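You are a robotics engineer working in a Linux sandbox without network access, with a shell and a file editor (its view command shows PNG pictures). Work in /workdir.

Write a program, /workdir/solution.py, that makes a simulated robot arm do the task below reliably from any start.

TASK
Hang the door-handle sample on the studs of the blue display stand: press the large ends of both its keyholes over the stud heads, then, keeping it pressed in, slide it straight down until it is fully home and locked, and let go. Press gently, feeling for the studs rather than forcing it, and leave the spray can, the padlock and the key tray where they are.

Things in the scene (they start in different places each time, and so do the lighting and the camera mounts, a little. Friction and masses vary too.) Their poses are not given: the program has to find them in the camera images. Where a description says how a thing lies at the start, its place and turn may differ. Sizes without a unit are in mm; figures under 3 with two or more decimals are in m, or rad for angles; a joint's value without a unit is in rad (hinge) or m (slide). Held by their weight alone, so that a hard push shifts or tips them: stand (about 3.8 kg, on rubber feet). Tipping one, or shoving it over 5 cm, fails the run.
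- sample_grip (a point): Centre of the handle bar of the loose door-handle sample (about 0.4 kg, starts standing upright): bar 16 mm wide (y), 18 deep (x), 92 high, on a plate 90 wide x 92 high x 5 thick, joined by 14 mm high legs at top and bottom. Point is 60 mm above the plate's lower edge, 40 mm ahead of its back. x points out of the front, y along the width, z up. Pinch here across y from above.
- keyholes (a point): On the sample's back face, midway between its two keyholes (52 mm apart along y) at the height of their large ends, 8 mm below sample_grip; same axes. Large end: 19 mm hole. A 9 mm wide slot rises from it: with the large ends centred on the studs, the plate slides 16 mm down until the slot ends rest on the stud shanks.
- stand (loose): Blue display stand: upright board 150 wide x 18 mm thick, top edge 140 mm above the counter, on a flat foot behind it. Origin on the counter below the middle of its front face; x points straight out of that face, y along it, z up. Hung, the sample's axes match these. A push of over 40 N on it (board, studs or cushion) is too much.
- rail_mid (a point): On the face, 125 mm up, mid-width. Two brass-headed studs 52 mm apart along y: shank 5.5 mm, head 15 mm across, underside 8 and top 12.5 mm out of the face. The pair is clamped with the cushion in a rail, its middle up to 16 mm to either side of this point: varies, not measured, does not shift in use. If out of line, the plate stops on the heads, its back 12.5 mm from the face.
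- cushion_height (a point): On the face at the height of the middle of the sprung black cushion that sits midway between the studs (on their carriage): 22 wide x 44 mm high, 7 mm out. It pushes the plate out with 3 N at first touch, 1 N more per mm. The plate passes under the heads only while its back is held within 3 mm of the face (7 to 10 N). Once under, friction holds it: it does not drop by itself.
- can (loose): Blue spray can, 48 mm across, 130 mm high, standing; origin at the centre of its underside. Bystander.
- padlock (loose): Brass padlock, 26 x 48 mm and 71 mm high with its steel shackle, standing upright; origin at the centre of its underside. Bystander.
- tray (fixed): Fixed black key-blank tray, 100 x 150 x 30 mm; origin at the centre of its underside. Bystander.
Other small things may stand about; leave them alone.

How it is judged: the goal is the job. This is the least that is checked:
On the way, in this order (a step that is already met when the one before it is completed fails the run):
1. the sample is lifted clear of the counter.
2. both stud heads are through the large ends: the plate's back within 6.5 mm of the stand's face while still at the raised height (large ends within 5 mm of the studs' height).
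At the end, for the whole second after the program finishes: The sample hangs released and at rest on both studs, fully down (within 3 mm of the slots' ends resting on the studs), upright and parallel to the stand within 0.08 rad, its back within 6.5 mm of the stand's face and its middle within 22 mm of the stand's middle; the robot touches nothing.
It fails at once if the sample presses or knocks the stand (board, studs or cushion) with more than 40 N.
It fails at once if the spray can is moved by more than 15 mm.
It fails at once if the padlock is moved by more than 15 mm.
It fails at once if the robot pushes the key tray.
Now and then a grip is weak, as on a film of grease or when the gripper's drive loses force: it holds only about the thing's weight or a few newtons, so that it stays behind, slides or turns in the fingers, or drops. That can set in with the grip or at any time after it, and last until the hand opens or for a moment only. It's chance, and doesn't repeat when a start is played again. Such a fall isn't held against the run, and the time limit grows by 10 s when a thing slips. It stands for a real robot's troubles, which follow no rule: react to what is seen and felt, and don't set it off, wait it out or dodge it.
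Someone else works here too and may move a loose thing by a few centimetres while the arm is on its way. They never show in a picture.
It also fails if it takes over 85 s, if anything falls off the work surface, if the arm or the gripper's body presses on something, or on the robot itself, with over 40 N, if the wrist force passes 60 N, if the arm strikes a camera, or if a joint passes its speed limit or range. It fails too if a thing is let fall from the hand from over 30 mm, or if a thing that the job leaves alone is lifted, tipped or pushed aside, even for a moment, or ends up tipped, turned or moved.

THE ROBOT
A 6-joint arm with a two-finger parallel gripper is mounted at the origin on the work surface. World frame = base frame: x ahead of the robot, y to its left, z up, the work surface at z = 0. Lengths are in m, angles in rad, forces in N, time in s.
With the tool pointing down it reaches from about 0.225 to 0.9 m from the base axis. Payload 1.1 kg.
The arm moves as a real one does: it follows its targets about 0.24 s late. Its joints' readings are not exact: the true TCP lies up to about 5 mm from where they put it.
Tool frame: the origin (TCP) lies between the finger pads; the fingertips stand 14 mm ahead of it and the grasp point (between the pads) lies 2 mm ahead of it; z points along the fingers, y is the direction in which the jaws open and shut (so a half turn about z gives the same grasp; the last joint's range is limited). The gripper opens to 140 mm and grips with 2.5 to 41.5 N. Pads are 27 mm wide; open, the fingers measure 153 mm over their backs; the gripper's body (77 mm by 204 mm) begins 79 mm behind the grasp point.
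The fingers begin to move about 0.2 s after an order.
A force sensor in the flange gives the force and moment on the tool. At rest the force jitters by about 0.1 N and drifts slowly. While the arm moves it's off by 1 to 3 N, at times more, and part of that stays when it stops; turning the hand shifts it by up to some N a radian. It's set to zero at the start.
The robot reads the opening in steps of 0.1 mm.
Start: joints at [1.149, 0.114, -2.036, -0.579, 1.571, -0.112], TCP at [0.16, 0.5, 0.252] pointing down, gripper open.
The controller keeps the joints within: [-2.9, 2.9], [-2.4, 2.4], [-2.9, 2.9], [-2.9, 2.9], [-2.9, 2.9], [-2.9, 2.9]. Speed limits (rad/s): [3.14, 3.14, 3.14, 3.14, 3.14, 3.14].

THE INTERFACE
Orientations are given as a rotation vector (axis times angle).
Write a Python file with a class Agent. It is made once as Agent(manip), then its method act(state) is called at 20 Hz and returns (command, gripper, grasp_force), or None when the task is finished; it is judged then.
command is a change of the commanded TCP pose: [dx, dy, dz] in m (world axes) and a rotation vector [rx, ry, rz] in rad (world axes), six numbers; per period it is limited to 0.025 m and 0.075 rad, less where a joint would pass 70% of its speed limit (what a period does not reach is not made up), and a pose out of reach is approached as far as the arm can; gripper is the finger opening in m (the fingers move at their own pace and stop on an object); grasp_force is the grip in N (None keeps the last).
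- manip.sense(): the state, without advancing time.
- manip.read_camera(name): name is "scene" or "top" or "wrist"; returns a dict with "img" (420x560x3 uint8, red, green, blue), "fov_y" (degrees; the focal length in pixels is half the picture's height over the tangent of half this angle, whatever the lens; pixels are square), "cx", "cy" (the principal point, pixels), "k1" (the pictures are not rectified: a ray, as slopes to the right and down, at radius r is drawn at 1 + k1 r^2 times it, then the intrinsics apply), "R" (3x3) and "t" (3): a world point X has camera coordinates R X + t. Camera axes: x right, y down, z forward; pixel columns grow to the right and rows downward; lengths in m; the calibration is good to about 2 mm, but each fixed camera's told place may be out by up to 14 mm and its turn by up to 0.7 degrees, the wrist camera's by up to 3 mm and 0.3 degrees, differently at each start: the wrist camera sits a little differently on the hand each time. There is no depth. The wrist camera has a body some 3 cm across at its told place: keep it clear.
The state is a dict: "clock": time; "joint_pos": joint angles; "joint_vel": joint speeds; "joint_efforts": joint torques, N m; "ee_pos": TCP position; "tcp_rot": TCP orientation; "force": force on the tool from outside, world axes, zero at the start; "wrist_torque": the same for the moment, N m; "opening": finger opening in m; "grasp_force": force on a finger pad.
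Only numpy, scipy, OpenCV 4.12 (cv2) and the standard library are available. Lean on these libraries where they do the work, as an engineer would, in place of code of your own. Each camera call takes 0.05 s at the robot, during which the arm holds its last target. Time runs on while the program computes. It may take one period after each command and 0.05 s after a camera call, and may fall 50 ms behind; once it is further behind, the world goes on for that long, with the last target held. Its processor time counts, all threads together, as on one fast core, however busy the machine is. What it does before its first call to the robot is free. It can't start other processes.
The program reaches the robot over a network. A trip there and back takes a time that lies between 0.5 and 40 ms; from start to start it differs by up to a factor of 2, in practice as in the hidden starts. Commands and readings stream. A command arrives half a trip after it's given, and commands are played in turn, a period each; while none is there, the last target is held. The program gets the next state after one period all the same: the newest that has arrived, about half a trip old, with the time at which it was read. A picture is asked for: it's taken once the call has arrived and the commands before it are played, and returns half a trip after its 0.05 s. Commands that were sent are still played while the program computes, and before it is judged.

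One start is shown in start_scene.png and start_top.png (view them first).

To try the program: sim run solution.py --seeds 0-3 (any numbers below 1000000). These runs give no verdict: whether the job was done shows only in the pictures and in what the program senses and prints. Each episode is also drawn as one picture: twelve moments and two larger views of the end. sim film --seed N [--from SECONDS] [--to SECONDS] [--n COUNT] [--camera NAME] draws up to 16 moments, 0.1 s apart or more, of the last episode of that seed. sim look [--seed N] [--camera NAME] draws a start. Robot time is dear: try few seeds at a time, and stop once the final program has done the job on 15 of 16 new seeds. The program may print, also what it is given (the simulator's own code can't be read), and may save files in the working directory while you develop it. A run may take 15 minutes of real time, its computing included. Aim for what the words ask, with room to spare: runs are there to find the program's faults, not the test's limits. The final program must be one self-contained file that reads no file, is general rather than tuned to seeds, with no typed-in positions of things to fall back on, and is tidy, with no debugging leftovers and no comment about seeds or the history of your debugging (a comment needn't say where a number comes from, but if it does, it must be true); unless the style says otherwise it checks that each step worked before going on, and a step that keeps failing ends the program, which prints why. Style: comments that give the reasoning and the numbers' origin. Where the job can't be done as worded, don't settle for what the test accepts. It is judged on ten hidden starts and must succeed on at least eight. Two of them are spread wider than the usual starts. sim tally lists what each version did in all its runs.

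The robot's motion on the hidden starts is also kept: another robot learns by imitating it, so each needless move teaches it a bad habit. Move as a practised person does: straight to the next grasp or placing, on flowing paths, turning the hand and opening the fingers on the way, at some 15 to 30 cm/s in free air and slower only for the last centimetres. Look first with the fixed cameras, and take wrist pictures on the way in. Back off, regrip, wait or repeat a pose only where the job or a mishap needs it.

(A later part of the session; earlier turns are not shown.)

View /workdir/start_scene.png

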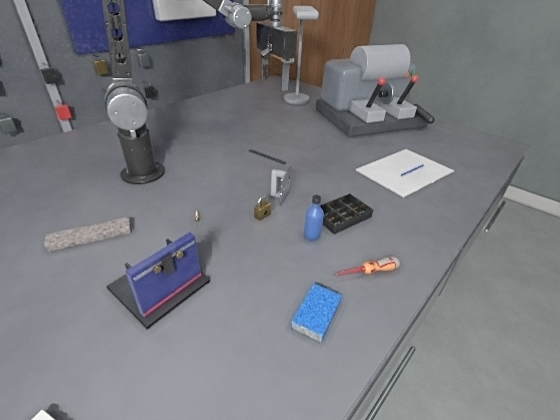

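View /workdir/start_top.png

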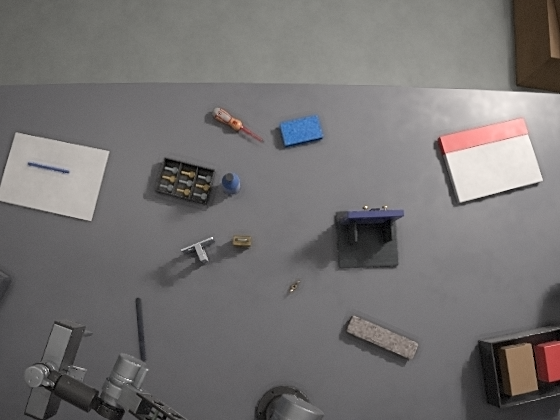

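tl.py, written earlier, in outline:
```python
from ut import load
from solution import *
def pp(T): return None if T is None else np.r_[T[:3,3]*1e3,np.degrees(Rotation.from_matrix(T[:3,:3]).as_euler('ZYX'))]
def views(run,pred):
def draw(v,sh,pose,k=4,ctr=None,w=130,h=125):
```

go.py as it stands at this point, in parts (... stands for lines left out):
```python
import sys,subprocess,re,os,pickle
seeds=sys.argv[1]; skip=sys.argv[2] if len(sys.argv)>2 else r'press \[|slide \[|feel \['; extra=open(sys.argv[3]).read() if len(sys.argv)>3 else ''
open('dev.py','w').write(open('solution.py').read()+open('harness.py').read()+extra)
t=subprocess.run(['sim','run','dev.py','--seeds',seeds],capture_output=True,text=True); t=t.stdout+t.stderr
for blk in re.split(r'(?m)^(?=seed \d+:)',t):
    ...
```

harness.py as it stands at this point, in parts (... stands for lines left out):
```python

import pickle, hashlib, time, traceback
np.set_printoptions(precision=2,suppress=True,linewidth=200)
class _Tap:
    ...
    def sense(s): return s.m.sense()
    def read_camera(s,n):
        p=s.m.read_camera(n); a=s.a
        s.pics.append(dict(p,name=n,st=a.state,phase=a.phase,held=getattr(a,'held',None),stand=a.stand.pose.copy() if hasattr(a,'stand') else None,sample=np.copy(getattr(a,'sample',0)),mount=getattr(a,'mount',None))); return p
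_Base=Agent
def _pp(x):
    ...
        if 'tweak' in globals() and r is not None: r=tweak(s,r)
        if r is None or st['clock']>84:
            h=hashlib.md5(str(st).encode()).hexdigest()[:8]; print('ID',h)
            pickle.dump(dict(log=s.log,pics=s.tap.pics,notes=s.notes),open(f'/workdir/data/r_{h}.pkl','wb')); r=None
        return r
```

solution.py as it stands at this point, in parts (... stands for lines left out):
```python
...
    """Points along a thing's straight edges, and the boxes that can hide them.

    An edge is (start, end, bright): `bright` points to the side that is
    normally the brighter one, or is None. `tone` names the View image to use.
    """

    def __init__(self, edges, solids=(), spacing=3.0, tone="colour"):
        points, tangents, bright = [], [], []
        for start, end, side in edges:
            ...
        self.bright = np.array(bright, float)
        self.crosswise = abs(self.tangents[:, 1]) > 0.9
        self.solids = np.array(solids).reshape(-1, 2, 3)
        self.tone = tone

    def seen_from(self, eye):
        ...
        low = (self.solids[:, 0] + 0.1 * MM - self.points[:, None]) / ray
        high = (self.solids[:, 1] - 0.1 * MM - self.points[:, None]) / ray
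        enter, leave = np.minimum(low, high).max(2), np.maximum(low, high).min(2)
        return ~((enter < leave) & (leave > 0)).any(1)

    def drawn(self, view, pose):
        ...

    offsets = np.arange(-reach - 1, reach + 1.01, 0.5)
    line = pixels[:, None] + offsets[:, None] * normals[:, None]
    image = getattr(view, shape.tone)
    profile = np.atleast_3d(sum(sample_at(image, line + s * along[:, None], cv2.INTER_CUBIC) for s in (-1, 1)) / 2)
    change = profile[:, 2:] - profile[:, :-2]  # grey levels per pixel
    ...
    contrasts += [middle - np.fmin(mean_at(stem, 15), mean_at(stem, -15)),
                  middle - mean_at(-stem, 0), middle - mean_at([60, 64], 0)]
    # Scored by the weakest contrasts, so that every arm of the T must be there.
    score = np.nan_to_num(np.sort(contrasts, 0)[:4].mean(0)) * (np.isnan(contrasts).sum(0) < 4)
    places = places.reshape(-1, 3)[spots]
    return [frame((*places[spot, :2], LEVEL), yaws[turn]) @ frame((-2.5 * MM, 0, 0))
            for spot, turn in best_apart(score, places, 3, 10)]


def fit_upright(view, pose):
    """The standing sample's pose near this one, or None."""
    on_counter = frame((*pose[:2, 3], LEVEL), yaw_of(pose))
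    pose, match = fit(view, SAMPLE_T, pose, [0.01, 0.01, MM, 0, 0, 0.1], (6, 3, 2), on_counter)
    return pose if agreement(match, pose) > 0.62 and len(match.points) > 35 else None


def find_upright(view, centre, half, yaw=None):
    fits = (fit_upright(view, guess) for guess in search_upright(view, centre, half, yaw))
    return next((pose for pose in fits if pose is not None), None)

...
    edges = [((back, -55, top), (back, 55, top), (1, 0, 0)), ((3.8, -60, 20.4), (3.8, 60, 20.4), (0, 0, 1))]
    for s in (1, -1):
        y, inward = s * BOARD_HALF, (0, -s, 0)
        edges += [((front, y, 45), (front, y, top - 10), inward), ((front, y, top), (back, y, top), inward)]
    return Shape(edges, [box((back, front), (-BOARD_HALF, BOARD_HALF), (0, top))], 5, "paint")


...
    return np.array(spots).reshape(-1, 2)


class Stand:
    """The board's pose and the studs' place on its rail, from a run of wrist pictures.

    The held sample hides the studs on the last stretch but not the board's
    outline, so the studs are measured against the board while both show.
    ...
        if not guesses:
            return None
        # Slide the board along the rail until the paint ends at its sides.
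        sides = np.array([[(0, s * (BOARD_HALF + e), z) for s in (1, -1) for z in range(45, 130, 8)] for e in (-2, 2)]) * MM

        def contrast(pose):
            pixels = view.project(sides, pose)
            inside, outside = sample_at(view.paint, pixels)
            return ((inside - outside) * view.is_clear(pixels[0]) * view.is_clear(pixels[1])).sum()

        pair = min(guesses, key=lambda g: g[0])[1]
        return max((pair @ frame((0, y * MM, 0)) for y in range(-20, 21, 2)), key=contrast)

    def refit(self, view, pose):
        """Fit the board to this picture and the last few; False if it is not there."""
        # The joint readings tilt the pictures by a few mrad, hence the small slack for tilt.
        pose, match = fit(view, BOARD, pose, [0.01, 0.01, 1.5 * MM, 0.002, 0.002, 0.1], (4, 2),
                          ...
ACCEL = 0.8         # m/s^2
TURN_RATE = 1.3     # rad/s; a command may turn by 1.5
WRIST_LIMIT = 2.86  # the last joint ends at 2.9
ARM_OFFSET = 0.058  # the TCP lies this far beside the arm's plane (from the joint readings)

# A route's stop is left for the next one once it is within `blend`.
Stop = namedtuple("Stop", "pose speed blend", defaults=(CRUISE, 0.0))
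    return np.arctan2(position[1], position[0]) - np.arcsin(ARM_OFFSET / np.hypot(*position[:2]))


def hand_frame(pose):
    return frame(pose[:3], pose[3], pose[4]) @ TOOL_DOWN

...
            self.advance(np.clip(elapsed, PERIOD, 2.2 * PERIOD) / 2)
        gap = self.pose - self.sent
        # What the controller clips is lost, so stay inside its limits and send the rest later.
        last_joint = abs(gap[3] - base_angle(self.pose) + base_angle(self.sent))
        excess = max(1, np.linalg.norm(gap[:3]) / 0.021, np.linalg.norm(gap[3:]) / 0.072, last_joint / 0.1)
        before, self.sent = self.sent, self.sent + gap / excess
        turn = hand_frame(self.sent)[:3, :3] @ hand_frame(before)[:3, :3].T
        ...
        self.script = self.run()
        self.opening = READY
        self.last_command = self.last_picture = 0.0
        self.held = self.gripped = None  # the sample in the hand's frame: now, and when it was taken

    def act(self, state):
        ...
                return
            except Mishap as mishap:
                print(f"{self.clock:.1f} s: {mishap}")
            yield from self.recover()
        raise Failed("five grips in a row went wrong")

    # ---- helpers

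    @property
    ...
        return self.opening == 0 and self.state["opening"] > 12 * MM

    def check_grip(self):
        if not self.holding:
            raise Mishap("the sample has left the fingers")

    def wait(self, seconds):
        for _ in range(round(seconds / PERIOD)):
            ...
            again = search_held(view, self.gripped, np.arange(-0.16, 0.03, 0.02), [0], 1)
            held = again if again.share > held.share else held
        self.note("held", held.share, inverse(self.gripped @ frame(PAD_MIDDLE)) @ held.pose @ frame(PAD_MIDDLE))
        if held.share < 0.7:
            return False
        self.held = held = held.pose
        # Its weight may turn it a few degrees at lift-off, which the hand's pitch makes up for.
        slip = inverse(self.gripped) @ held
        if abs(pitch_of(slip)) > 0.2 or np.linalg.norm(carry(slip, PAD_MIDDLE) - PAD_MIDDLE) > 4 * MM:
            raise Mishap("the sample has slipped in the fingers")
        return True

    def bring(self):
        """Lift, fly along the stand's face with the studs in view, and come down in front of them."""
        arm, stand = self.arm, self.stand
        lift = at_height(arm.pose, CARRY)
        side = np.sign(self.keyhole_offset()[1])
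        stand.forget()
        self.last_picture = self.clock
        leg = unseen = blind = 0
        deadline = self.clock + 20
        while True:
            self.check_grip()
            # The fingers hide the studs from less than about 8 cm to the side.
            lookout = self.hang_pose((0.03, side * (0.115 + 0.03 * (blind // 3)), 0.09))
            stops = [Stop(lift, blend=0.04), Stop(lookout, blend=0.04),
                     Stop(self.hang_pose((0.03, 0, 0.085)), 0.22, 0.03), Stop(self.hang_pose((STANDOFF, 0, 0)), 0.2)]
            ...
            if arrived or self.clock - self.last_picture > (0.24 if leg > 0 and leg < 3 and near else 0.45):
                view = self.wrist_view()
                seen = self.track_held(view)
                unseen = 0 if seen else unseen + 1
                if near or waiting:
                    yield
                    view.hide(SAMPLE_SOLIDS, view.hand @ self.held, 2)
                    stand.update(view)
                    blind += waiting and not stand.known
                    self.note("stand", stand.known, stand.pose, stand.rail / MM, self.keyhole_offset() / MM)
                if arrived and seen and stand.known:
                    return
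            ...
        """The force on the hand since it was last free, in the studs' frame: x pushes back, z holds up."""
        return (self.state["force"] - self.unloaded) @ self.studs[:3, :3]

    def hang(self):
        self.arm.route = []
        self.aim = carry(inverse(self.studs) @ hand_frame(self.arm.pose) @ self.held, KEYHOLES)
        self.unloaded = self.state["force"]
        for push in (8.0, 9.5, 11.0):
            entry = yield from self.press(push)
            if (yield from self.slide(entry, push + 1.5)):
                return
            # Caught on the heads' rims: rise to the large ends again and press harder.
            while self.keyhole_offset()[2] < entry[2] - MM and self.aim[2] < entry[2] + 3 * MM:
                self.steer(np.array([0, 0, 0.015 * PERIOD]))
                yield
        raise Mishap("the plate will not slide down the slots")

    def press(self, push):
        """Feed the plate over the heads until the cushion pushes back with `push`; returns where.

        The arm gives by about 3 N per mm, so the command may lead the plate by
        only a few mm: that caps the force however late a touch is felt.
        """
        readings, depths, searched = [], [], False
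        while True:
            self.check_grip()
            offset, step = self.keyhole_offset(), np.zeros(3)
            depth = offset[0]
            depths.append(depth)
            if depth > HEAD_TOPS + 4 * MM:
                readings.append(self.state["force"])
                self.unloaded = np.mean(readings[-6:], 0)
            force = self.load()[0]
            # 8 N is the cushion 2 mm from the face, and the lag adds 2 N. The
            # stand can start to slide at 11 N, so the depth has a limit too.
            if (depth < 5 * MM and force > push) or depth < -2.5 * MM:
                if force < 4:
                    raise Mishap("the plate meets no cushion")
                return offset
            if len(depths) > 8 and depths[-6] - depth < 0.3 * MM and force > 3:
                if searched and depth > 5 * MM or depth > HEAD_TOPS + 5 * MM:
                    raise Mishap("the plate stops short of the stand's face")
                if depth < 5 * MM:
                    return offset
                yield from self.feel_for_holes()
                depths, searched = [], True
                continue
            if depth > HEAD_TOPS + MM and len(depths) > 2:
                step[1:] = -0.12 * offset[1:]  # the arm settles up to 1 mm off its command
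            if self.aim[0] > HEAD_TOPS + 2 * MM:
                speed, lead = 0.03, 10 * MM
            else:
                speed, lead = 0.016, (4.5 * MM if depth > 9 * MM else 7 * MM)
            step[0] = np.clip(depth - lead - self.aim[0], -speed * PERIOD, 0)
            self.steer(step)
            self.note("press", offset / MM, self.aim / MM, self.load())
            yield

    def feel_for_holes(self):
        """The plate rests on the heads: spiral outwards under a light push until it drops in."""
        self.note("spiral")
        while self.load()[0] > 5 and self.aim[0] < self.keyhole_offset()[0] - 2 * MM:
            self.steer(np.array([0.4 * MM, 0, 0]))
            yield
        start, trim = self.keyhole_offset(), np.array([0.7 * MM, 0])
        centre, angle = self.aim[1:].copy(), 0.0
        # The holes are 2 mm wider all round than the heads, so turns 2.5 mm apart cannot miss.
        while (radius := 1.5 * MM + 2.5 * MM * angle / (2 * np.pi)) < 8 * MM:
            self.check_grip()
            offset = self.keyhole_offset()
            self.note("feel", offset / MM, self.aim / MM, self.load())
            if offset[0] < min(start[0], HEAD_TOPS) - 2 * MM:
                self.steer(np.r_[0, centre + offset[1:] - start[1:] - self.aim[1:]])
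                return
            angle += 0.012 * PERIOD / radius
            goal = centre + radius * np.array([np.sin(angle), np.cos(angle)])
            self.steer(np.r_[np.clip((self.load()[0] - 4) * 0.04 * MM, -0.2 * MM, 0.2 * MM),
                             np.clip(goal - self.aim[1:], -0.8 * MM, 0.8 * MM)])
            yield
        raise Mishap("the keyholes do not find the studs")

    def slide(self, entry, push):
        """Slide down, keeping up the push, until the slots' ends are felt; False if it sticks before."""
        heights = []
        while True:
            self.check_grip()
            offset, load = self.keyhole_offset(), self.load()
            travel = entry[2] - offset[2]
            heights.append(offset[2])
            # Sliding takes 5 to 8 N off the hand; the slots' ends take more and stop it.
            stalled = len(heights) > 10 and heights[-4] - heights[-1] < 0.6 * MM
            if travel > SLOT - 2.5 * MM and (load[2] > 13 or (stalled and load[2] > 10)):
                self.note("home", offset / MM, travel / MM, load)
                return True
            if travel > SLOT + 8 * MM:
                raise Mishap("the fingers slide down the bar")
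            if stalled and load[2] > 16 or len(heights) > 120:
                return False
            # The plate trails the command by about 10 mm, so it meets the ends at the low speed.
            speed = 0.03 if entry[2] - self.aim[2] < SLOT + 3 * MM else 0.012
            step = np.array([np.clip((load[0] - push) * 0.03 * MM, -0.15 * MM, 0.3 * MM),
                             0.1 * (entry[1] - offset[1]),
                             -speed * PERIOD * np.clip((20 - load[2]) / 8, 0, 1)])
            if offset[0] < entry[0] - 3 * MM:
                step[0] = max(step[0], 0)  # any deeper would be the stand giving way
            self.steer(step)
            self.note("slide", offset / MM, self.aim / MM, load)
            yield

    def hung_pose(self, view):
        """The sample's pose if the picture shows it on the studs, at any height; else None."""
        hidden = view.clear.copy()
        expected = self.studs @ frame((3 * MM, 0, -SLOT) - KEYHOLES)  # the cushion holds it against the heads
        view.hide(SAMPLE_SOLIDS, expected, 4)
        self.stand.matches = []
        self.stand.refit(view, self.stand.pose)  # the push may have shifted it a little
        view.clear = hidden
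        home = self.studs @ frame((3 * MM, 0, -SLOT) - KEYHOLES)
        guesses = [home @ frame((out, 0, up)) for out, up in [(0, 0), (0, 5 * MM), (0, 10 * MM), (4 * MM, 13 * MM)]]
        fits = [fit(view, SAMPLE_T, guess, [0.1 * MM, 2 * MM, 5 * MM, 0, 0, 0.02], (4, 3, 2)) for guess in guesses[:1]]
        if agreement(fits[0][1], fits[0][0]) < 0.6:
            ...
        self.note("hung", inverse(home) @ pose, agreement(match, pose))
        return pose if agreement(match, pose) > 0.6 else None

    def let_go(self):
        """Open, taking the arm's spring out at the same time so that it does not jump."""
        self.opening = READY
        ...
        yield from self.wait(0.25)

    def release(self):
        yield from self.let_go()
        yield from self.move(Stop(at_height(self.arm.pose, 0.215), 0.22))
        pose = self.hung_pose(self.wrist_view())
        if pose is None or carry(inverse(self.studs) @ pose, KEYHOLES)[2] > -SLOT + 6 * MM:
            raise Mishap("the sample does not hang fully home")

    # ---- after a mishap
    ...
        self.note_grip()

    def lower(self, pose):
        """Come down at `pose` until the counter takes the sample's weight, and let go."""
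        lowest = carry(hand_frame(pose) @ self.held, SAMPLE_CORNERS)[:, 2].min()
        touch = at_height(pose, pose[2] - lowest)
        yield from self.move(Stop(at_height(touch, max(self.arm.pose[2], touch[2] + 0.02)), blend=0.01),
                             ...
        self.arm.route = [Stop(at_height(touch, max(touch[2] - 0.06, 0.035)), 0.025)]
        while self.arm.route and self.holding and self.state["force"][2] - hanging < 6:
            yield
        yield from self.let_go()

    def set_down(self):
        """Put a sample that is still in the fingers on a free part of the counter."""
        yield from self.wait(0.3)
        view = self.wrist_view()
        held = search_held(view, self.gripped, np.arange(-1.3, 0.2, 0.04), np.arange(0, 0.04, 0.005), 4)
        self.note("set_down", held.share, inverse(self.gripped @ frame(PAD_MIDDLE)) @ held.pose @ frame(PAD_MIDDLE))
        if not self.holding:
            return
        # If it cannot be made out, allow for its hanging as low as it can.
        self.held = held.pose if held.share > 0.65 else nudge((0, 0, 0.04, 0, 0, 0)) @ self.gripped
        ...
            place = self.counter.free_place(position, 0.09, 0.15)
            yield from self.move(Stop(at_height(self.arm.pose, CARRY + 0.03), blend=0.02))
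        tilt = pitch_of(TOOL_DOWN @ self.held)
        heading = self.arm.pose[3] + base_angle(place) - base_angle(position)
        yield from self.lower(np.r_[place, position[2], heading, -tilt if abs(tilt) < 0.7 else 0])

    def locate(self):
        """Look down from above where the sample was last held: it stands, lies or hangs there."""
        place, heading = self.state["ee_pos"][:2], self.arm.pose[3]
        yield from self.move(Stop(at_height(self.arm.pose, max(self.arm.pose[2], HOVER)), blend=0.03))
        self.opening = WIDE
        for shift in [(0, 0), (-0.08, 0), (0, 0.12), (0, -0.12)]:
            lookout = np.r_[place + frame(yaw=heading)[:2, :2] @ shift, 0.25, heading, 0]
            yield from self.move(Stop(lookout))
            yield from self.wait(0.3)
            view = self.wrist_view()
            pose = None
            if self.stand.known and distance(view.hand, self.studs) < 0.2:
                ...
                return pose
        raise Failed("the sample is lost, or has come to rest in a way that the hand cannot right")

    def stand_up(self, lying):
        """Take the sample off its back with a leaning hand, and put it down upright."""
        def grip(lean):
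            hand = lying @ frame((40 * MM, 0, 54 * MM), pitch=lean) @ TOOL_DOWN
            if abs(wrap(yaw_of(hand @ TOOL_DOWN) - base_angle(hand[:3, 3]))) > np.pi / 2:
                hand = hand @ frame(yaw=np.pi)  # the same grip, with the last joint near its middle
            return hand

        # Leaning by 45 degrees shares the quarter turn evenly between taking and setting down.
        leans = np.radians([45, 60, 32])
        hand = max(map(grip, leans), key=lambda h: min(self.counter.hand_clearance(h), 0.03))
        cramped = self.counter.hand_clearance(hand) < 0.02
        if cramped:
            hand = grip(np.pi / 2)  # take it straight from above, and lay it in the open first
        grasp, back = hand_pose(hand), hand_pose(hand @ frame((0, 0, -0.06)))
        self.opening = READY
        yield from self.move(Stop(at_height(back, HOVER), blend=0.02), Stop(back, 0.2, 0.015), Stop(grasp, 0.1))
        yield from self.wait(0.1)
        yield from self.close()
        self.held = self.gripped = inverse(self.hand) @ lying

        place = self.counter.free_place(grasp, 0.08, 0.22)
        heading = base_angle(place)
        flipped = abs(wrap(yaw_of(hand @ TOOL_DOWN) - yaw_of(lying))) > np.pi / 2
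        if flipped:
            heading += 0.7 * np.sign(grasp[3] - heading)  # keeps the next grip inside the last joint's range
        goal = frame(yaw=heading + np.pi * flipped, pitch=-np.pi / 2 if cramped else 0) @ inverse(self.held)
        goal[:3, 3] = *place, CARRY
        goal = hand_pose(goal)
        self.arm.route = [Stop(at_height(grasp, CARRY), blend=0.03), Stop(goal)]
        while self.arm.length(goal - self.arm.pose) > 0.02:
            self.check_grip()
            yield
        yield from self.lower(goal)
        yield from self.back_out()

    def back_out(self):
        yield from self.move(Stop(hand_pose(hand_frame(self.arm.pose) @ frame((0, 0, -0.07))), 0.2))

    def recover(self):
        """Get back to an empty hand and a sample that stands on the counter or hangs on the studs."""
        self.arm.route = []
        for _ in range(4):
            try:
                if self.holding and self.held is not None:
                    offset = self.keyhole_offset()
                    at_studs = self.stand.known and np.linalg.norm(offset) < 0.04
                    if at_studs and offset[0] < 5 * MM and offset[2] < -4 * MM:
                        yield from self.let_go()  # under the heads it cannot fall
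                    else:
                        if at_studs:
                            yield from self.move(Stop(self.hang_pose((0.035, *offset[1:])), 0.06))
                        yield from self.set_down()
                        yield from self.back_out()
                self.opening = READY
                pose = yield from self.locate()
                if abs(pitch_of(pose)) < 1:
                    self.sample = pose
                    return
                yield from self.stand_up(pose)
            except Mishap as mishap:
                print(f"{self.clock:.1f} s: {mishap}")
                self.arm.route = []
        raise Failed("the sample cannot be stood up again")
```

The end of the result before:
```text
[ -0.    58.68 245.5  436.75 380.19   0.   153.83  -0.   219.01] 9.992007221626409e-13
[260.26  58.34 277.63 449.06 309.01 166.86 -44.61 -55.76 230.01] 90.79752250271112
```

```bash
cd /workdir; python3 - <<'E'
s=open('solution.py').read()
def R(a,b):
    global s
    assert s.count(a)==1,(s.count(a),a)
    s=s.replace(a,b)
def B(a,b,new):
    global s
    i=s.index(a); j=s.index(b,i) if b else len(s); s=s[:i]+new+s[j:]
R('''`tone` names the View image to use.
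    """

    def __init__(self, edges, solids=(), spacing=3.0, tone="colour"):''','''A `painted` shape is sought in
    the paint image, where only its silhouette shows.
    """

    def __init__(self, edges, solids=(), spacing=3.0, painted=False):''')
R('self.tone = tone','self.painted = painted')
R('return ~((enter < leave) & (leave > 0)).any(1)','return ~((enter < leave) & ((leave > 0) | self.painted)).any(1)')
R('image = getattr(view, shape.tone)','image = view.paint if shape.painted else view.colour')
R('''        edges += [((front, y, 45), (front, y, top - 10), inward), ((front, y, top), (back, y, top), inward)]
    return Shape(edges, [box((back, front), (-BOARD_HALF, BOARD_HALF), (0, top))], 5, "paint")''','''        edges += [((x, y, 45), (x, y, top - 10), inward) for x in (front, back)]
        edges += [((front, y, top), (back, y, top), inward)]
    return Shape(edges, [box((back, front), (-BOARD_HALF, BOARD_HALF), (22, top))], 5, painted=True)''')
B("        sides = np.array([[(0, s * (BOARD_HALF","        pair = min(guesses",'''        def contrast(pose):
            index = BOARD.drawn(view, pose)[0]
            index = index[~BOARD.crosswise[index]]
            if not len(index):
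                return 0
            across = [BOARD.points[index] + BOARD.bright[index] * side * MM for side in (2, -2)]
            inside, outside = sample_at(view.paint, view.project(across, pose))
            return (inside - outside).sum()

''')
R('''    score = np.nan_to_num(np.sort(contrasts, 0)[:4].mean(0)) * (np.isnan(contrasts).sum(0) < 4)''','''    score = np.nan_to_num(np.sort(contrasts, 0)[:5].mean(0)) * (np.isnan(contrasts).sum(0) < 4)''')
R('def fit_upright(view, pose):','def fit_upright(view, pose, reaches=(6, 3, 2)):')
R('0.1], (6, 3, 2), on_counter)','0.1], reaches, on_counter)')
R('fits = (fit_upright(view, guess) for','fits = (fit_upright(view, guess, (12, 6, 3, 2)) for')
R('''

class Stand:''','''

def head_shows(view, studs):
    """Whether the lower half of a stud's head shows, as it does only when it is through the plate."""
    spots = np.array([(12.5, s * 26 + y, z) for s in (1, -1) for y in (-4, -2, 0, 2, 4) for z in (-3, -1)]) * MM
    pixels = view.project(spots, studs)
    red, green, blue = sample_at(view.colour, pixels[None])[0].T
    brass = ((red - blue > 12) & (green - blue > 6))[view.is_clear(pixels)]
    return len(brass) < 3 or brass.mean() > 0.4


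class Stand:''')
R('''ARM_OFFSET = 0.058  # the TCP lies this far beside the arm's plane (from the joint readings)
''','''# The links, fitted to logged joint angles and TCP poses.
SHOULDER, UPPER_ARM, FOREARM, WRIST_LINK, HAND_LENGTH, ARM_OFFSET = 0.2455, 0.4368, 0.3802, 0.1538, 0.219, 0.0587
''')
R('''def hand_frame(pose):''','''def joint_angles(hand):
    """The six joints for a 4x4 hand frame, and the height of the fourth (the arm's lowest part)."""
    wrist = hand[:3, 3] - HAND_LENGTH * hand[:3, 2]
    base = base_angle(wrist)
    to_arm = frame(yaw=base)[:3, :3].T
    hand_x, hand_y, hand_z = (to_arm @ hand[:3, :3]).T
    link = np.array([-hand_z[2], 0, hand_z[0]]) / np.hypot(hand_z[0], hand_z[2])
    out, _, height = to_arm @ wrist - WRIST_LINK * link
    span = np.hypot(out, height - SHOULDER)
    elbow = np.arccos(np.clip((span ** 2 - UPPER_ARM ** 2 - FOREARM ** 2) / (2 * UPPER_ARM * FOREARM), -1, 1))
    shoulder = np.arctan2(out, height - SHOULDER) - np.arctan2(FOREARM * np.sin(elbow), UPPER_ARM + FOREARM * np.cos(elbow))
    return np.array([base, shoulder, -elbow, np.arctan2(link[0], link[2]) - shoulder - elbow,
                     np.arccos(-hand_z[1]), np.arctan2(-link @ hand_y, link @ hand_x)]), height


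def hand_frame(pose):''')
R('''        last_joint = abs(gap[3] - base_angle(self.pose) + base_angle(self.sent))
        excess = max(1, np.linalg.norm(gap[:3]) / 0.021, np.linalg.norm(gap[3:]) / 0.072, last_joint / 0.1)''','''        joints = abs(wrap(joint_angles(hand_frame(self.pose))[0] - joint_angles(hand_frame(self.sent))[0])).max()
        excess = max(1, np.linalg.norm(gap[:3]) / 0.021, np.linalg.norm(gap[3:]) / 0.072, joints / 0.095)''')
R('''        self.held = self.gripped = None  #''','''        self.heads_through = False
        self.held = self.gripped = None  #''')
R('''            yield from self.recover()
        raise Failed("five''','''            yield from self.recover()
            if self.is_home(self.sample):
                return
        raise Failed("five''')
B('''        if held.share < 0.7:''','''    def bring''','''        # Its weight may turn it a few degrees at lift-off, which the hand's pitch makes up for.
        # A plate that mirrors the counter still gets more than half of its points.
        slip = inverse(self.gripped) @ held.pose
        moved = abs(pitch_of(slip)) > 0.17 or np.linalg.norm(carry(slip, PAD_MIDDLE) - PAD_MIDDLE) > 4 * MM
        if held.share < 0.45 or (moved and held.share > 0.6):
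            raise Mishap("the sample has slipped in the fingers")
        if held.share > 0.7:
            self.held = held.pose
        return held.share > 0.7

''')
R('''        lift = at_height(arm.pose, CARRY)
        side = np.sign(self.keyhole_offset()[1])
''','''        lift = at_height(arm.pose, CARRY)
        out, aside, _ = self.keyhole_offset()
        side = np.sign(aside)
        if 0 < out < 0.045 and abs(aside) < 0.12:
            # It stands under the studs, where it fell: draw it out before lifting.
            lift[:3] += self.studs[:3, 0] * (0.055 - out)
            yield from self.move(Stop(at_height(lift, arm.pose[2] + 0.012), 0.1))
''')
R('lookout = self.hang_pose((0.03, side * (0.115 + 0.03 * (blind // 3)), 0.09))','lookout = self.hang_pose((0.03, aside, 0.09))')
R('''        leg = unseen = blind = 0
''','''        leg = unseen = blind = 0
        aside = side * 0.115  # the fingers hide the studs from less than about 8 cm to the side
''')
R('''            # The fingers hide the studs from less than about 8 cm to the side.
''','')
R('unseen = 0 if seen else unseen + 1','unseen += arrived and not seen')
R('''                    blind += waiting and not stand.known
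''','''                    if waiting and not stand.known:
                        blind += 1
                        aside = side * (0.15, 0.19, 0.09)[blind // 2 % 3]
''')
B('''    def hang(self):''','''    def hung_pose''','''    def hang(self):
        self.arm.route = []
        self.aim = self.keyhole_offset()  # where the command would put the keyholes in free air
        self.unloaded = self.state["force"]
        for push in (8.0, 9.5, 11.0):
            depth = yield from self.press(push)
            if not self.heads_through and not head_shows(self.wrist_view(), self.studs):
                raise Mishap("the heads have not come through the plate")
            self.heads_through = True
            if (yield from self.slide(depth, push + 1.5)):
                return
            # It has caught on the heads' rims: rise to the large ends again and press harder.
            for _ in range(40):
                if self.keyhole_offset()[2] < -3 * MM or self.load()[2] > 3:
                    self.steer(np.array([0, 0, 0.012 * PERIOD]))
                    yield
        raise Mishap("the plate will not slide down the slots")

    def press(self, push):
        """Feed the plate over the heads until the cushion pushes back with `push`; returns its depth.

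        The arm gives by about 3 N per mm, so the command may lead the plate by
        only a few mm: that caps the force however late a touch is felt.
        """
        readings, depths, searches = [], [], 0
        while True:
            self.check_grip()
            offset, step = self.keyhole_offset(), np.zeros(3)
            depth = offset[0]
            depths.append(depth)
            if depth > HEAD_TOPS + 4 * MM:
                readings.append(self.state["force"])
                self.unloaded = np.mean(readings[-6:], 0)
            force = self.load()[0]
            stalled = len(depths) > 10 and depths[-7] - depth < 0.3 * MM
            # 8 N is the cushion 2 mm from the face, and the lag adds 2 N. The
            # stand can start to slide at 11 N, so the depth has a limit too.
            if (depth < 6 * MM and (force > push or stalled)) or depth < -2.5 * MM:
                if force < 4:
                    raise Mishap("the plate meets no cushion")
                return depth
            if stalled or force > (6 if depth > 9.5 * MM else 11):
                if searches == 2 or depth > HEAD_TOPS + 5 * MM:
                    raise Mishap("the plate stops short of the stand's face")
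                yield from self.feel_for_holes()
                depths, searches = [], searches + 1
                continue
            if depth > HEAD_TOPS + MM and len(depths) > 2:
                step[1:] = -0.12 * offset[1:]  # the arm settles up to 1 mm off its command
            if self.aim[0] > HEAD_TOPS + 2 * MM:
                speed, lead = 0.03, 10 * MM
            else:
                speed, lead = 0.015, (4 * MM if depth > 10 * MM else 7 * MM)
            step[0] = np.clip(depth - lead - self.aim[0], -speed * PERIOD, 0)
            self.steer(step)
            self.note("press", offset / MM, self.aim / MM, self.load())
            yield

    def feel_for_holes(self):
        """The plate rests on the heads: spiral outwards under a light push until it drops in."""
        self.note("spiral")
        rest = self.keyhole_offset()[0]
        self.steer(np.array([rest - 1.5 * MM - self.aim[0], 0, 0]))
        centre, angle = self.aim[1:].copy(), 0.0
        # The holes are 2 mm wider all round than the heads, so turns 2.5 mm apart cannot miss.
        while (radius := 1.5 * MM + 2.5 * MM * angle / (2 * np.pi)) < 8 * MM:
            self.check_grip()
            offset = self.keyhole_offset()
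            self.note("feel", offset / MM, self.aim / MM, self.load())
            if offset[0] < rest - 2 * MM:
                # Take back what the command has run ahead, and put the studs where they were felt.
                commanded = carry(inverse(self.studs) @ hand_frame(self.arm.pose) @ self.held, KEYHOLES)
                self.steer(np.r_[0, offset[1:] - commanded[1:]])
                self.stand.rail += offset[1]
                self.level += offset[2]
                return
            angle += 0.011 * PERIOD / radius
            goal = centre + radius * np.array([np.sin(angle), np.cos(angle)])
            self.steer(np.r_[np.clip((self.load()[0] - 4) * 0.05 * MM, -0.2 * MM, 0.2 * MM),
                             np.clip(goal - self.aim[1:], -0.8 * MM, 0.8 * MM)])
            yield
        raise Mishap("the keyholes do not find the studs")

    def slide(self, depth, push):
        """Slide down, keeping up the push, until the slots' ends are felt; False if it sticks before."""
        self.aim[2] = self.keyhole_offset()[2]
        heights = []
        while True:
            self.check_grip()
            offset, load = self.keyhole_offset(), self.load()
            heights.append(offset[2])
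            # Sliding takes 5 to 8 N off the hand; the slots' ends take more and stop it.
            stalled = len(heights) > 10 and heights[-4] - heights[-1] < 0.6 * MM
            if offset[2] < -SLOT + 3 * MM and (load[2] > 13 or (stalled and load[2] > 10)):
                self.note("home", offset / MM, load)
                return True
            if offset[2] < -SLOT - 8 * MM:
                raise Mishap("the fingers slide down the bar")
            if (stalled and load[2] > 16) or len(heights) > 120:
                return False
            # The plate trails the command by about 10 mm, so it meets the ends at the low speed.
            speed = 0.03 if self.aim[2] > -SLOT - 2 * MM else 0.012
            step = np.array([np.clip((load[0] - push) * 0.03 * MM, -0.15 * MM, 0.3 * MM),
                             -0.1 * offset[1],
                             -speed * PERIOD * np.clip((20 - load[2]) / 8, 0, 1)])
            if offset[0] < depth - 4 * MM:
                step[0] = max(step[0], 0)  # any deeper would be the stand giving way
            self.steer(step)
            self.note("slide", offset / MM, self.aim / MM, load)
            yield

    def is_home(self, pose):
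        """The picture gives the hung sample's height to about 3 mm."""
        return pose[2, 3] > 0.03 and carry(inverse(self.studs) @ pose, KEYHOLES)[2] < -SLOT + 5 * MM

''')
B('''        guesses = [home @ frame((out, 0, up))''','''    def let_go''','''        for up in (0, 7 * MM, 14 * MM):
            pose, match = fit(view, SAMPLE_T, home @ frame((0, 0, up)), [0.1 * MM, 2 * MM, 5 * MM, 0, 0, 0.02], (4, 3, 2))
            self.note("hung", inverse(home) @ pose, agreement(match, pose))
            if agreement(match, pose) > 0.62:
                return pose
        return None

''')
R('if pose is None or carry(inverse(self.studs) @ pose, KEYHOLES)[2] > -SLOT + 6 * MM:','if pose is None or not self.is_home(pose):')
R('-tilt if abs(tilt) < 0.7 else 0','-tilt if abs(tilt) < 0.45 else 0')
R('''        yield from self.move(Stop(at_height(self.arm.pose, max(self.arm.pose[2], HOVER)), blend=0.03))
        self.opening = WIDE
''','''        rise = [Stop(at_height(self.arm.pose, max(self.arm.pose[2], HOVER)), blend=0.02)]
''')
R('''            yield from self.move(Stop(lookout))
            yield from self.wait(0.3)
''','''            self.arm.route, rise = [*rise, Stop(lookout)], []
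            while self.arm.route:
                if self.state["ee_pos"][2] > 0.175:
                    self.opening = WIDE  # out of the picture's way
                yield
            yield from self.wait(0.35)
''')
R('place, heading = self.state["ee_pos"][:2], self.arm.pose[3]','heading = self.arm.pose[3]')
R('def locate(self):','def locate(self, place):')
B('''    def stand_up''','''    def back_out''','''    def stand_up(self, lying):
        """Take the sample off its back with a leaning hand, and put it down upright."""
        def grip(lean, height=40 * MM):
            hand = lying @ frame((height, 0, 54 * MM), pitch=lean) @ TOOL_DOWN
            if abs(wrap(yaw_of(hand @ TOOL_DOWN) - base_angle(hand[:3, 3]))) > np.pi / 2:
                hand = hand @ frame(yaw=np.pi)  # the same grip, with the last joint near its middle
            return hand

        def possible(hand):
            raised = frame((0, 0, CARRY - hand[2, 3])) @ hand @ frame((0, 0, -0.06))
            bent = joint_angles(raised)[0][2] < -0.5
            return bent and joint_angles(hand)[1] > 0.15 and self.counter.hand_clearance(hand) > 0.025

        # A lean of 45 degrees shares the quarter turn evenly between taking and setting down.
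        hand = next(filter(possible, map(grip, np.radians([45, 60]))), None)
        cramped = hand is None
        if cramped:
            hand = grip(np.pi / 2, 48 * MM)  # take it straight from above, and lay it in the open first
        grasp, back = hand_pose(hand), hand_pose(hand @ frame((0, 0, -0.06)))
        self.opening = READY
        yield from self.move(Stop(at_height(back, HOVER), blend=0.02), Stop(back, 0.2, 0.015), Stop(grasp, 0.1))
        yield from self.wait(0.1)
        yield from self.close()
        self.held = self.gripped = inverse(self.hand) @ lying

        # Leaning across the arm's plane costs no reach, and suits the last joint in the next grip.
        place = self.counter.free_place(grasp, 0.08, 0.22)
        heading = base_angle(place) + np.copysign(np.pi / 2, grasp[3] - base_angle(grasp))
        flipped = abs(wrap(yaw_of(hand @ TOOL_DOWN) - yaw_of(lying))) > np.pi / 2
        goal = frame(yaw=heading + np.pi * flipped, pitch=-np.pi / 2 if cramped else 0) @ inverse(self.held)
        goal[:3, 3] = *place, CARRY
        goal = hand_pose(goal)
        self.arm.route = [Stop(at_height(grasp, CARRY), blend=0.03), Stop(goal)]
        while self.arm.length(goal - self.arm.pose) > 0.02:
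            self.check_grip()
            yield
        yield from self.lower(goal)

''')
B('''    def back_out''',None,'''    def recover(self):
        """Get back to an empty hand and a sample that stands on the counter or hangs on the studs."""
        for _ in range(5):
            self.arm.route = []
            place = self.state["ee_pos"][:2]
            try:
                if self.holding and self.held is not None:
                    offset = self.keyhole_offset()
                    if self.heads_through and offset[2] < -4 * MM:
                        yield from self.let_go()  # under the heads it cannot fall
                    else:
                        if self.stand.known and offset[0] < 0.02 and np.linalg.norm(offset) < 0.04:
                            yield from self.move(Stop(self.hang_pose((0.035, *offset[1:])), 0.06))
                        place = yield from self.set_down()
                self.opening, self.held, self.heads_through = READY, None, False
                pose = yield from self.locate(place)
                if abs(pitch_of(pose)) < 1:
                    self.sample = pose
                    return
                yield from self.stand_up(pose)
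            except Mishap as mishap:
                print(f"{self.clock:.1f} s: {mishap}")
        raise Failed("the sample cannot be stood up again")
''')
R('''        if not self.holding:
            return
''','''        if not self.holding:
            return self.state["ee_pos"][:2]
''')
R('''-tilt if abs(tilt) < 0.45 else 0])
''','''-tilt if abs(tilt) < 0.45 else 0])
        return place
''')
R('''and let go."""
        lowest''','''let go and draw back."""
        lowest''')
R('''            yield
        yield from self.let_go()

    def set_down''','''            yield
        yield from self.let_go()
        yield from self.move(Stop(hand_pose(hand_frame(self.arm.pose) @ frame((0, 0, -0.06))), 0.2))

    def set_down''')
R('on a free part of the counter."""','on a free part of the counter; returns where."""')
open('solution.py','w').write(s)
h=open('harness.py').read()
h=h.replace("s.pics.append(dict(p,name=n,","s.pics.append(dict(p,name=n,").replace("pics=s.tap.pics,","pics=s.tap.pics[:40]+s.tap.pics[40:][-40:],").replace("import pickle,","import warnings; warnings.filterwarnings('ignore','Gimbal')\nimport pickle,")
open('harness.py','w').write(h)
E
python3 -c "
from tl import *
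L=load('run5_1')['log']
print(np.max([abs(wrap(joint_angles(nudge(np.r_[l['ee_pos'],l['tcp_rot']]))[0]-l['joint_pos'])) for l in L if l['joint_pos'][2]<-.3],0)*1e3)
for r in ['run0_0','run1_0','run3_0','run5_0','run7_0','run2_0','run6_0']:
  v=views(r,lambda p:p['phase'] in ('','press'))[0]; print(r,v.t,head_shows(v,v.p['stand']@frame((0,0,.125))),head_shows(v,v.p['stand']@frame((.009,0,.125))))
V=views('run5_1',lambda p:45.8<p['st']['clock']<48.5); S=Stand(V[0].p['stand'])
for v in V: v.hide(SAMPLE_SOLIDS,v.hand@v.p['held'],2); S.update(v); print(S.known,pp(S.pose),S.rail)
"; python3 go.py 9-12 'press \[|slide \[|feel \[|>>'
```

```text
[0.04 0.39 0.94 0.55 0.02 0.04]
run0_0 10.4917 True False
run1_0 11.9583 True False
run3_0 9.8333 True False
run5_0 11.4417 True False
run7_0 10.1583 True False
run2_0 12.8833 True False
run6_0 8.8 True False
True [ 545.03 -220.43   -0.32   -8.62    0.03    0.  ] -0.015569686901470176
True [ 544.93 -220.57   -0.95   -8.56    0.02   -0.01] -0.014972116951207842
True [ 544.99 -220.59   -1.13   -8.56   -0.     -0.  ] -0.014728146543531467
True [ 545.05 -220.52   -1.2    -8.56   -0.02    0.  ] -0.014753435780606769
True [ 545.11 -220.49   -1.21   -8.57   -0.04    0.  ] -0.014769428803386254
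True [ 545.16 -220.49   -1.2    -8.58   -0.06    0.01] -0.01477210026067443
True [ 545.43 -220.97   -0.61   -8.53   -0.05   -0.  ] -0.014678690817893629
True [ 545.65 -221.32   -0.12   -8.5    -0.02   -0.01] -0.014645478069720975
True [ 545.68 -221.37   -0.02   -8.5    -0.01   -0.01] -0.014646554240445885
True [ 545.72 -221.42    0.03   -8.51   -0.     -0.01] -0.014634965973291746

seed 9: ran (13.67 s)
  peaks (forces smoothed over 0.04 s; joint_speed as a share of its limit): {'wrist_N': 16.23, 'joint_speed': 0.4}; upsets: ['sample was moved 22 mm at 2.3 s']
  printed:
    ID 70557b8f
    data/run9_0.pkl
      0.0 mount [ 0.4   1.48 -0.79  0.    0.    0.  ] True
      0.0 top [567.43 109.95  -2.3  125.     0.     0.  ] [ 589.98 -137.8     0.     10.01    0.      0.  ]
      2.2417 sample [549.82 106.66  -2.43 125.95   0.     0.  ] [515.97 168.88 195.24]
      2.6083 sample [530.56  96.02  -2.36 125.99   0.     0.  ] [544.83 140.52 185.54]
      2.8583 sample [529.6   96.21  -2.69 125.96   0.     0.  ] [539.69 136.73 157.6 ]
      3.1167 sample [529.63  95.94  -2.72 126.     0.     0.  ] [518.04 130.08 128.86]
      4.0333 closed 0.0158 41.5032
      4.4833 held 0.9655 [-0.11  0.11  0.4   0.17 -0.53 -0.  ]
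      4.95 held 0.8983 [-0.09  0.16  0.16  0.14 -0.42 -0.  ]
      5.4167 held 0.9661 [-0.18  0.21  0.33  0.22 -0.54 -0.  ]
      5.875 held 0.931 [-0.24  0.19  0.66  0.29 -0.66 -0.  ]
      6.3417 held 0.9492 [-0.12  0.19  0.23  0.22 -0.49 -0.  ]
      6.6083 held 1.0 [-0.1   0.28  0.11  0.29 -0.46 -0.  ]
      6.725 stand True [ 571.98 -142.59   -0.04   11.06    0.      0.  ] 5.655 [ 45.23 116.51  89.89]
      6.875 held 1.0 [-0.12  0.32  0.08  0.3  -0.47 -0.  ]
      6.9833 stand True [ 572.47 -143.28   -0.06   10.92   -0.      0.  ] 6.2457 [ 47.67 105.87  89.54]
      7.1333 held 0.9831 [-0.1   0.3   0.02  0.3  -0.46 -0.  ]
      7.25 stand True [ 572.53 -143.61   -0.1    10.96   -0.      0.  ] 6.206 [41.86 64.98 88.53]
      7.6 held 1.0 [-0.05  0.15  0.03 -0.02 -0.38  0.  ]
      7.7167 stand True [ 572.14 -144.89   -1.31   10.95   -0.01    0.01] 6.7852 [28.47 -2.81 53.  ]
      8.0667 held 0.9492 [-0.11  0.08  0.24 -0.02 -0.52  0.  ]
      8.175 stand True [ 572.15 -144.77   -1.22   10.91   -0.01    0.01] 6.7269 [23.05 -0.8   3.38]
      8.225 held 0.9831 [-0.08  0.09  0.27  0.   -0.5  -0.  ]
      8.3333 stand True [ 572.12 -144.75   -1.25   10.9    -0.01    0.01] 6.6892 [23.83 -0.2   2.67]
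      11.3 home [  1.68  -1.06 -17.04] [ 5.03  2.1  13.87]
      12.3 hung [-0.   -1.26 -0.27 -0.24  0.    0.  ] 1.0
seed 10: ran (16.49 s, 0.09 s of it while the program computed)
  peaks (forces smoothed over 0.04 s; joint_speed as a share of its limit): {'wrist_N': 15.68, 'joint_speed': 0.34}
  printed:
    4.2 s: the sample has left the fingers
    ID 6e9d4c1c
    data/run10_0.pkl
      0.0 mount [-1.4  -1.35  2.66  0.    0.    0.  ] True
      0.0 top [566.75 212.17  -2.3  -60.     0.     0.  ] [ 653.53 -257.23    0.    -13.92    0.      0.  ]
      2.075 sample [565.83 209.77  -2.51 -60.1    0.     0.  ] [498.85 246.13 203.17]
      2.375 sample [565.86 209.27  -2.45 -60.16   0.     0.  ] [553.9  205.17 194.13]
      2.6417 sample [565.72 209.03  -2.27 -60.17   0.     0.  ] [581.69 182.99 170.23]
      2.9083 sample [565.61 209.01  -2.27 -60.22   0.     0.  ] [585.58 179.76 127.1 ]
      3.675 closed 0.0158 41.5014
      4.125 held 0.675 [-0.13  0.02  0.15 -0.34  0.33 -0.  ]
      5.1417 locate [565.37 209.14  -2.36 -60.08   0.     0.  ]
      5.525 sample [565.38 209.12  -2.25 -60.03   0.     0.  ] [584.45 178.9  240.71]
      5.775 sample [565.12 209.17  -2.33 -60.07   0.     0.  ] [583.93 178.81 205.79]
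      6.0417 sample [564.9  208.99  -2.19 -59.65   0.     0.  ] [583.97 178.82 165.11]
      6.3083 sample [564.66 209.12  -2.35 -59.96   0.     0.  ] [583.76 178.78 118.87]
      7.025 closed 0.0158 41.505
      7.525 held 0.961 [-0.51 -0.05  0.07  0.34 -0.14 -0.  ]
      7.9917 held 0.974 [-0.3  -0.16  0.17  0.32  0.14  0.  ]
      8.4583 held 0.974 [-0.37  0.04  0.45  0.61 -0.14 -0.  ]
      8.925 held 0.987 [-0.52 -0.09  0.2   0.38 -0.05 -0.  ]
      9.2417 held 0.974 [-0.54 -0.17  0.27  0.28 -0.01 -0.  ]
      9.3583 stand False [ 653.53 -257.23    0.    -13.92    0.      0.  ] 0.0 [ -8.34 168.61  98.34]
      9.5083 held 0.9091 [-0.31  0.1   0.45  0.76 -0.14 -0.  ]
      9.625 stand True [ 652.01 -261.96   -0.87  -13.64    0.05    0.  ] 0.0975 [ 21.26 133.74  91.85]
      9.775 held 0.961 [-0.35  0.13  0.42  0.69 -0.19 -0.  ]
      9.8917 stand True [ 651.9  -262.1    -1.05  -13.64    0.05    0.  ] 0.1223 [ 29.73 115.17  90.72]
      10.0417 held 0.9221 [-0.33  0.07  0.21  0.64 -0.11 -0.  ]
      10.1583 stand True [ 651.87 -262.11   -1.03  -13.65    0.06    0.  ] 0.1338 [30.79 73.83 89.17]
      10.5083 held 0.939 [-0.68 -0.11 -0.14 -0.56 -3.69  0.02]
      10.625 stand True [ 651.77 -262.19   -1.13  -13.63    0.06    0.01] 0.2021 [30.59 -8.52 64.34]
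      10.975 held 0.9512 [-0.86 -0.24 -0.15 -0.78 -3.87  0.03]
      11.0917 stand True [ 651.72 -262.17   -1.17  -13.6     0.07    0.01] 0.1783 [23.17 -0.74  4.76]
      11.1417 held 0.9512 [-0.83 -0.17 -0.15 -0.66 -3.82  0.02]
      11.2583 stand True [ 651.69 -262.14   -1.2   -13.6     0.07    0.02] 0.1542 [23.12  0.54  2.06]
      14.125 home [  3.49  -1.   -15.4 ] [ 5.3   0.7  11.56]
      15.125 hung [-0.   -1.21 -1.65 -0.04  0.    0.  ] 1.0
seed 11: ran (17.29 s, 0.1 s of it while the program computed)
  peaks (forces smoothed over 0.04 s; joint_speed as a share of its limit): {'wrist_N': 15.75, 'joint_speed': 0.58}
  printed:
    ID 9e808418
    data/run11_0.pkl
      0.0 mount [-1.76  0.96  0.14  0.    0.   -0.  ] True
      0.0 top [422.46 137.57  -2.3  170.     0.     0.  ] [ 406.88 -149.06    0.    -16.7     0.      0.  ]
      1.9667 sample [439.12 142.91  -2.29 169.7    0.     0.  ] [367.7  176.74 196.79]
      2.2167 sample [437.25 143.07  -2.18 168.64   0.     0.  ] [382.87 150.74 190.88]
      2.475 sample [436.61 143.41  -2.17 168.58   0.     0.  ] [393.83 144.92 172.8 ]
      2.7417 sample [435.96 143.25  -2.13 168.48   0.     0.  ] [398.61 146.35 128.56]
      3.5 closed 0.0158 41.5065
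      3.95 held 0.9737 [-0.77 -0.81 -0.44 -0.82 -0.07  0.  ]
      4.4083 held 0.987 [-0.79 -0.86 -0.53 -0.79 -0.06  0.  ]
      4.8667 held 0.961 [-0.89 -0.92 -0.4  -0.85 -0.14  0.  ]
      5.3333 held 1.0 [-0.93 -0.83  0.01 -0.86 -0.33  0.  ]
      5.7917 held 0.974 [-0.88 -0.81 -0.11 -0.87 -0.22  0.  ]
      6.25 held 0.9333 [-0.74 -0.67 -0.43 -0.83 -0.09  0.  ]
      6.7167 held 0.878 [-0.53 -0.55 -0.41 -0.34 -0.07  0.  ]
      6.9833 held 0.9259 [-0.71 -0.73 -0.21 -0.61 -0.21  0.  ]
      7.0917 stand True [ 416.23 -148.35   -0.69  -19.34    0.04    0.  ] -11.6399 [  7.54 127.28  89.85]
      7.2417 held 0.9383 [-0.7  -0.74 -0.27 -0.63 -0.21  0.  ]
      7.35 stand True [ 415.87 -149.24   -1.67  -19.06    0.04    0.  ] -11.2207 [ 14.53 119.17  89.45]
      7.5 held 0.939 [-0.64 -0.74 -0.34 -0.64 -0.12  0.  ]
      7.6167 stand True [ 415.68 -149.83   -2.17  -18.84    0.03    0.  ] -11.1497 [22.77 80.03 89.81]
      7.9667 held 0.9024 [-0.59 -0.71 -0.31 -0.56 -0.14  0.  ]
      8.0833 stand True [ 415.82 -149.75   -2.05  -18.89    0.03    0.  ] -11.1872 [29.92 -1.74 66.8 ]
      8.4333 held 0.8472 [-0.7  -0.72 -0.16 -0.66  0.02 -0.  ]
      8.5417 stand False [ 415.82 -149.75   -2.05  -18.89    0.03    0.  ] -11.1872 [23.31 -1.71  6.74]
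      8.8917 held 0.9759 [-0.59 -0.67 -0.07 -0.49 -0.23  0.  ]
      9.0 stand False [ 415.82 -149.75   -2.05  -18.89    0.03    0.  ] -11.1872 [22.72  0.76 38.97]
      9.15 held 0.9157 [-0.06 -0.05  0.24  0.72 -0.47 -0.  ]
      9.2667 stand False [ 415.82 -149.75   -2.05  -18.89    0.03    0.  ] -11.1872 [25.28 14.07 91.65]
      9.4167 held 0.8415 [-0.49 -0.78 -0.33 -0.58 -0.05  0.  ]
      9.525 stand False [ 415.82 -149.75   -2.05  -18.89    0.03    0.  ] -11.1872 [ 27.42  53.73 115.66]
      9.675 held 0.9756 [-0.65 -0.75 -0.43 -0.6  -0.1   0.  ]
      9.7833 stand False [ 415.82 -149.75   -2.05  -18.89    0.03    0.  ] -11.1872 [ 29.79  97.49 104.37]
      9.9333 held 0.939 [-0.64 -0.7  -0.26 -0.58 -0.16  0.  ]
      10.0417 stand True [ 417.35 -147.54   -1.18  -18.68    0.05    0.  ] -12.0958 [ 28.88 120.29  91.66]
      10.1917 held 0.9268 [-0.65 -0.68 -0.31 -0.55 -0.12  0.  ]
      10.3083 stand True [ 417.38 -147.65   -0.92  -18.66    0.04   -0.  ] -11.9472 [ 29.92 140.66  91.24]
      10.4583 held 0.9268 [-0.61 -0.66 -0.32 -0.54 -0.09  0.  ]
      10.5667 stand True [ 417.1  -147.99   -1.19  -18.7     0.06   -0.  ] -11.7012 [ 30.54 122.64  90.35]
      10.7167 held 0.9512 [-0.63 -0.75 -0.36 -0.59 -0.12  0.  ]
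      10.825 stand True [ 416.76 -148.6    -1.39  -18.74    0.06    0.  ] -11.8853 [31.07 72.91 88.7 ]
      11.175 held 0.8916 [-0.15 -0.38  0.04  0.2  -0.23 -0.  ]
      11.2917 stand True [ 416.27 -149.62   -1.73  -18.79    0.03    0.01] -10.9724 [30.01 -3.51 59.17]
      11.6417 held 0.8947 [-0.99 -1.03 -0.11 -1.15 -0.54  0.01]
      11.7583 stand True [ 416.72 -148.84   -1.25  -18.75    0.07    0.01] -11.5464 [22.59 -1.21  4.35]
      11.9083 held 0.8625 [-0.78 -0.7  -0.14 -0.63 -0.21  0.  ]
      12.0167 stand True [ 416.97 -148.81   -0.67  -18.71    0.09    0.  ] -11.3453 [22.46  0.06  1.87]
      14.925 home [  2.48  -0.85 -17.08] [ 4.98  1.28 14.27]
      15.925 hung [ 0.   -1.9  -1.71 -0.17  0.    0.  ] 1.0
seed 12: ran (13.96 s)
  peaks (forces smoothed over 0.04 s; joint_speed as a share of its limit): {'wrist_N': 18.48, 'joint_speed': 0.36}
  printed:
    ID f424faee
seed 9 drawn, picture: /workdir/pics/film_46_9.png
seed 10 drawn, picture: /workdir/pics/film_46_10.png
seed 11 drawn, picture: /workdir/pics/film_46_11.png
seed 12 drawn, picture: /workdir/pics/film_46_12.png
4 run
    data/run12_0.pkl
      0.0 mount [ 0.69  0.5  -0.48  0.    0.   -0.  ] True
      0.0 top [699.43 173.95  -2.3  125.     0.     0.  ] [ 447.31 -212.4     0.    -13.77    0.      0.  ]
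      2.4667 sample [692.76 165.67  -2.36 125.32   0.     0.  ] [642.29 225.51 194.84]
      2.7167 sample [692.89 165.72  -2.2  125.24   0.     0.  ] [671.13 208.48 190.76]
      2.975 sample [692.75 165.73  -2.11 125.12   0.     0.  ] [680.41 201.09 173.54]
      3.2417 sample [692.83 165.64  -2.63 125.23   0.     0.  ] [677.37 198.54 129.39]
      4.05 closed 0.0158 41.5056
      4.5 held 0.9455 [ 0.02  0.34 -0.07 -0.06 -0.28  0.  ]
      4.9583 held 1.0 [ 0.    0.53  0.21  0.16 -0.46 -0.  ]
      5.425 held 0.9636 [ 0.06  0.45  0.06  0.07 -0.36 -0.  ]
      5.8833 held 0.9107 [-0.05  0.79  0.3   0.12 -0.48 -0.  ]
      6.3417 held 0.9821 [-0.02  0.56  0.5  -0.01 -0.48  0.  ]
      6.8 held 0.8947 [-0.01  0.47  0.11 -0.22 -0.26  0.  ]
      7.0667 held 1.0 [ 0.08  0.52  0.   -0.13 -0.25  0.  ]
      7.175 stand True [ 443.64 -222.21    0.32  -12.72   -0.01    0.  ] -5.2856 [ 33.61 133.59  90.89]
      7.325 held 0.9825 [ 0.08  0.6  -0.02 -0.08 -0.27  0.  ]
      7.4333 stand True [ 443.5  -222.55    0.58  -12.87   -0.02    0.  ] -4.6481 [ 33.28 124.19  90.65]
      7.5833 held 1.0 [ 0.07  0.49  0.04 -0.21 -0.24  0.  ]
      7.7 stand True [ 443.46 -222.65    0.64  -12.93   -0.02    0.  ] -4.5547 [32.24 84.23 89.74]
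      8.05 held 1.0 [-0.    0.47  0.32 -0.27 -0.42  0.  ]
      8.1667 stand True [ 443.35 -222.69    0.49  -12.89   -0.02    0.01] -4.5657 [29.97 -5.64 74.71]
      8.5167 held 0.9649 [ 0.01  0.48  0.21 -0.31 -0.37  0.  ]
      8.625 stand True [ 443.27 -222.6     0.46  -12.77   -0.01    0.01] -4.6686 [23.26 -3.69 10.74]
      8.725 held 0.9474 [ 0.    0.55  0.25 -0.24 -0.39  0.  ]
      8.8333 stand True [ 443.23 -222.55    0.39  -12.72   -0.01    0.01] -4.7499 [23.49 -0.31  3.02]
      11.6 home [  2.64  -1.46 -15.68] [ 4.56  1.85 15.24]
      12.6 hung [ 0.   -1.61 -0.09  0.1   0.    0.  ] 1.0
```

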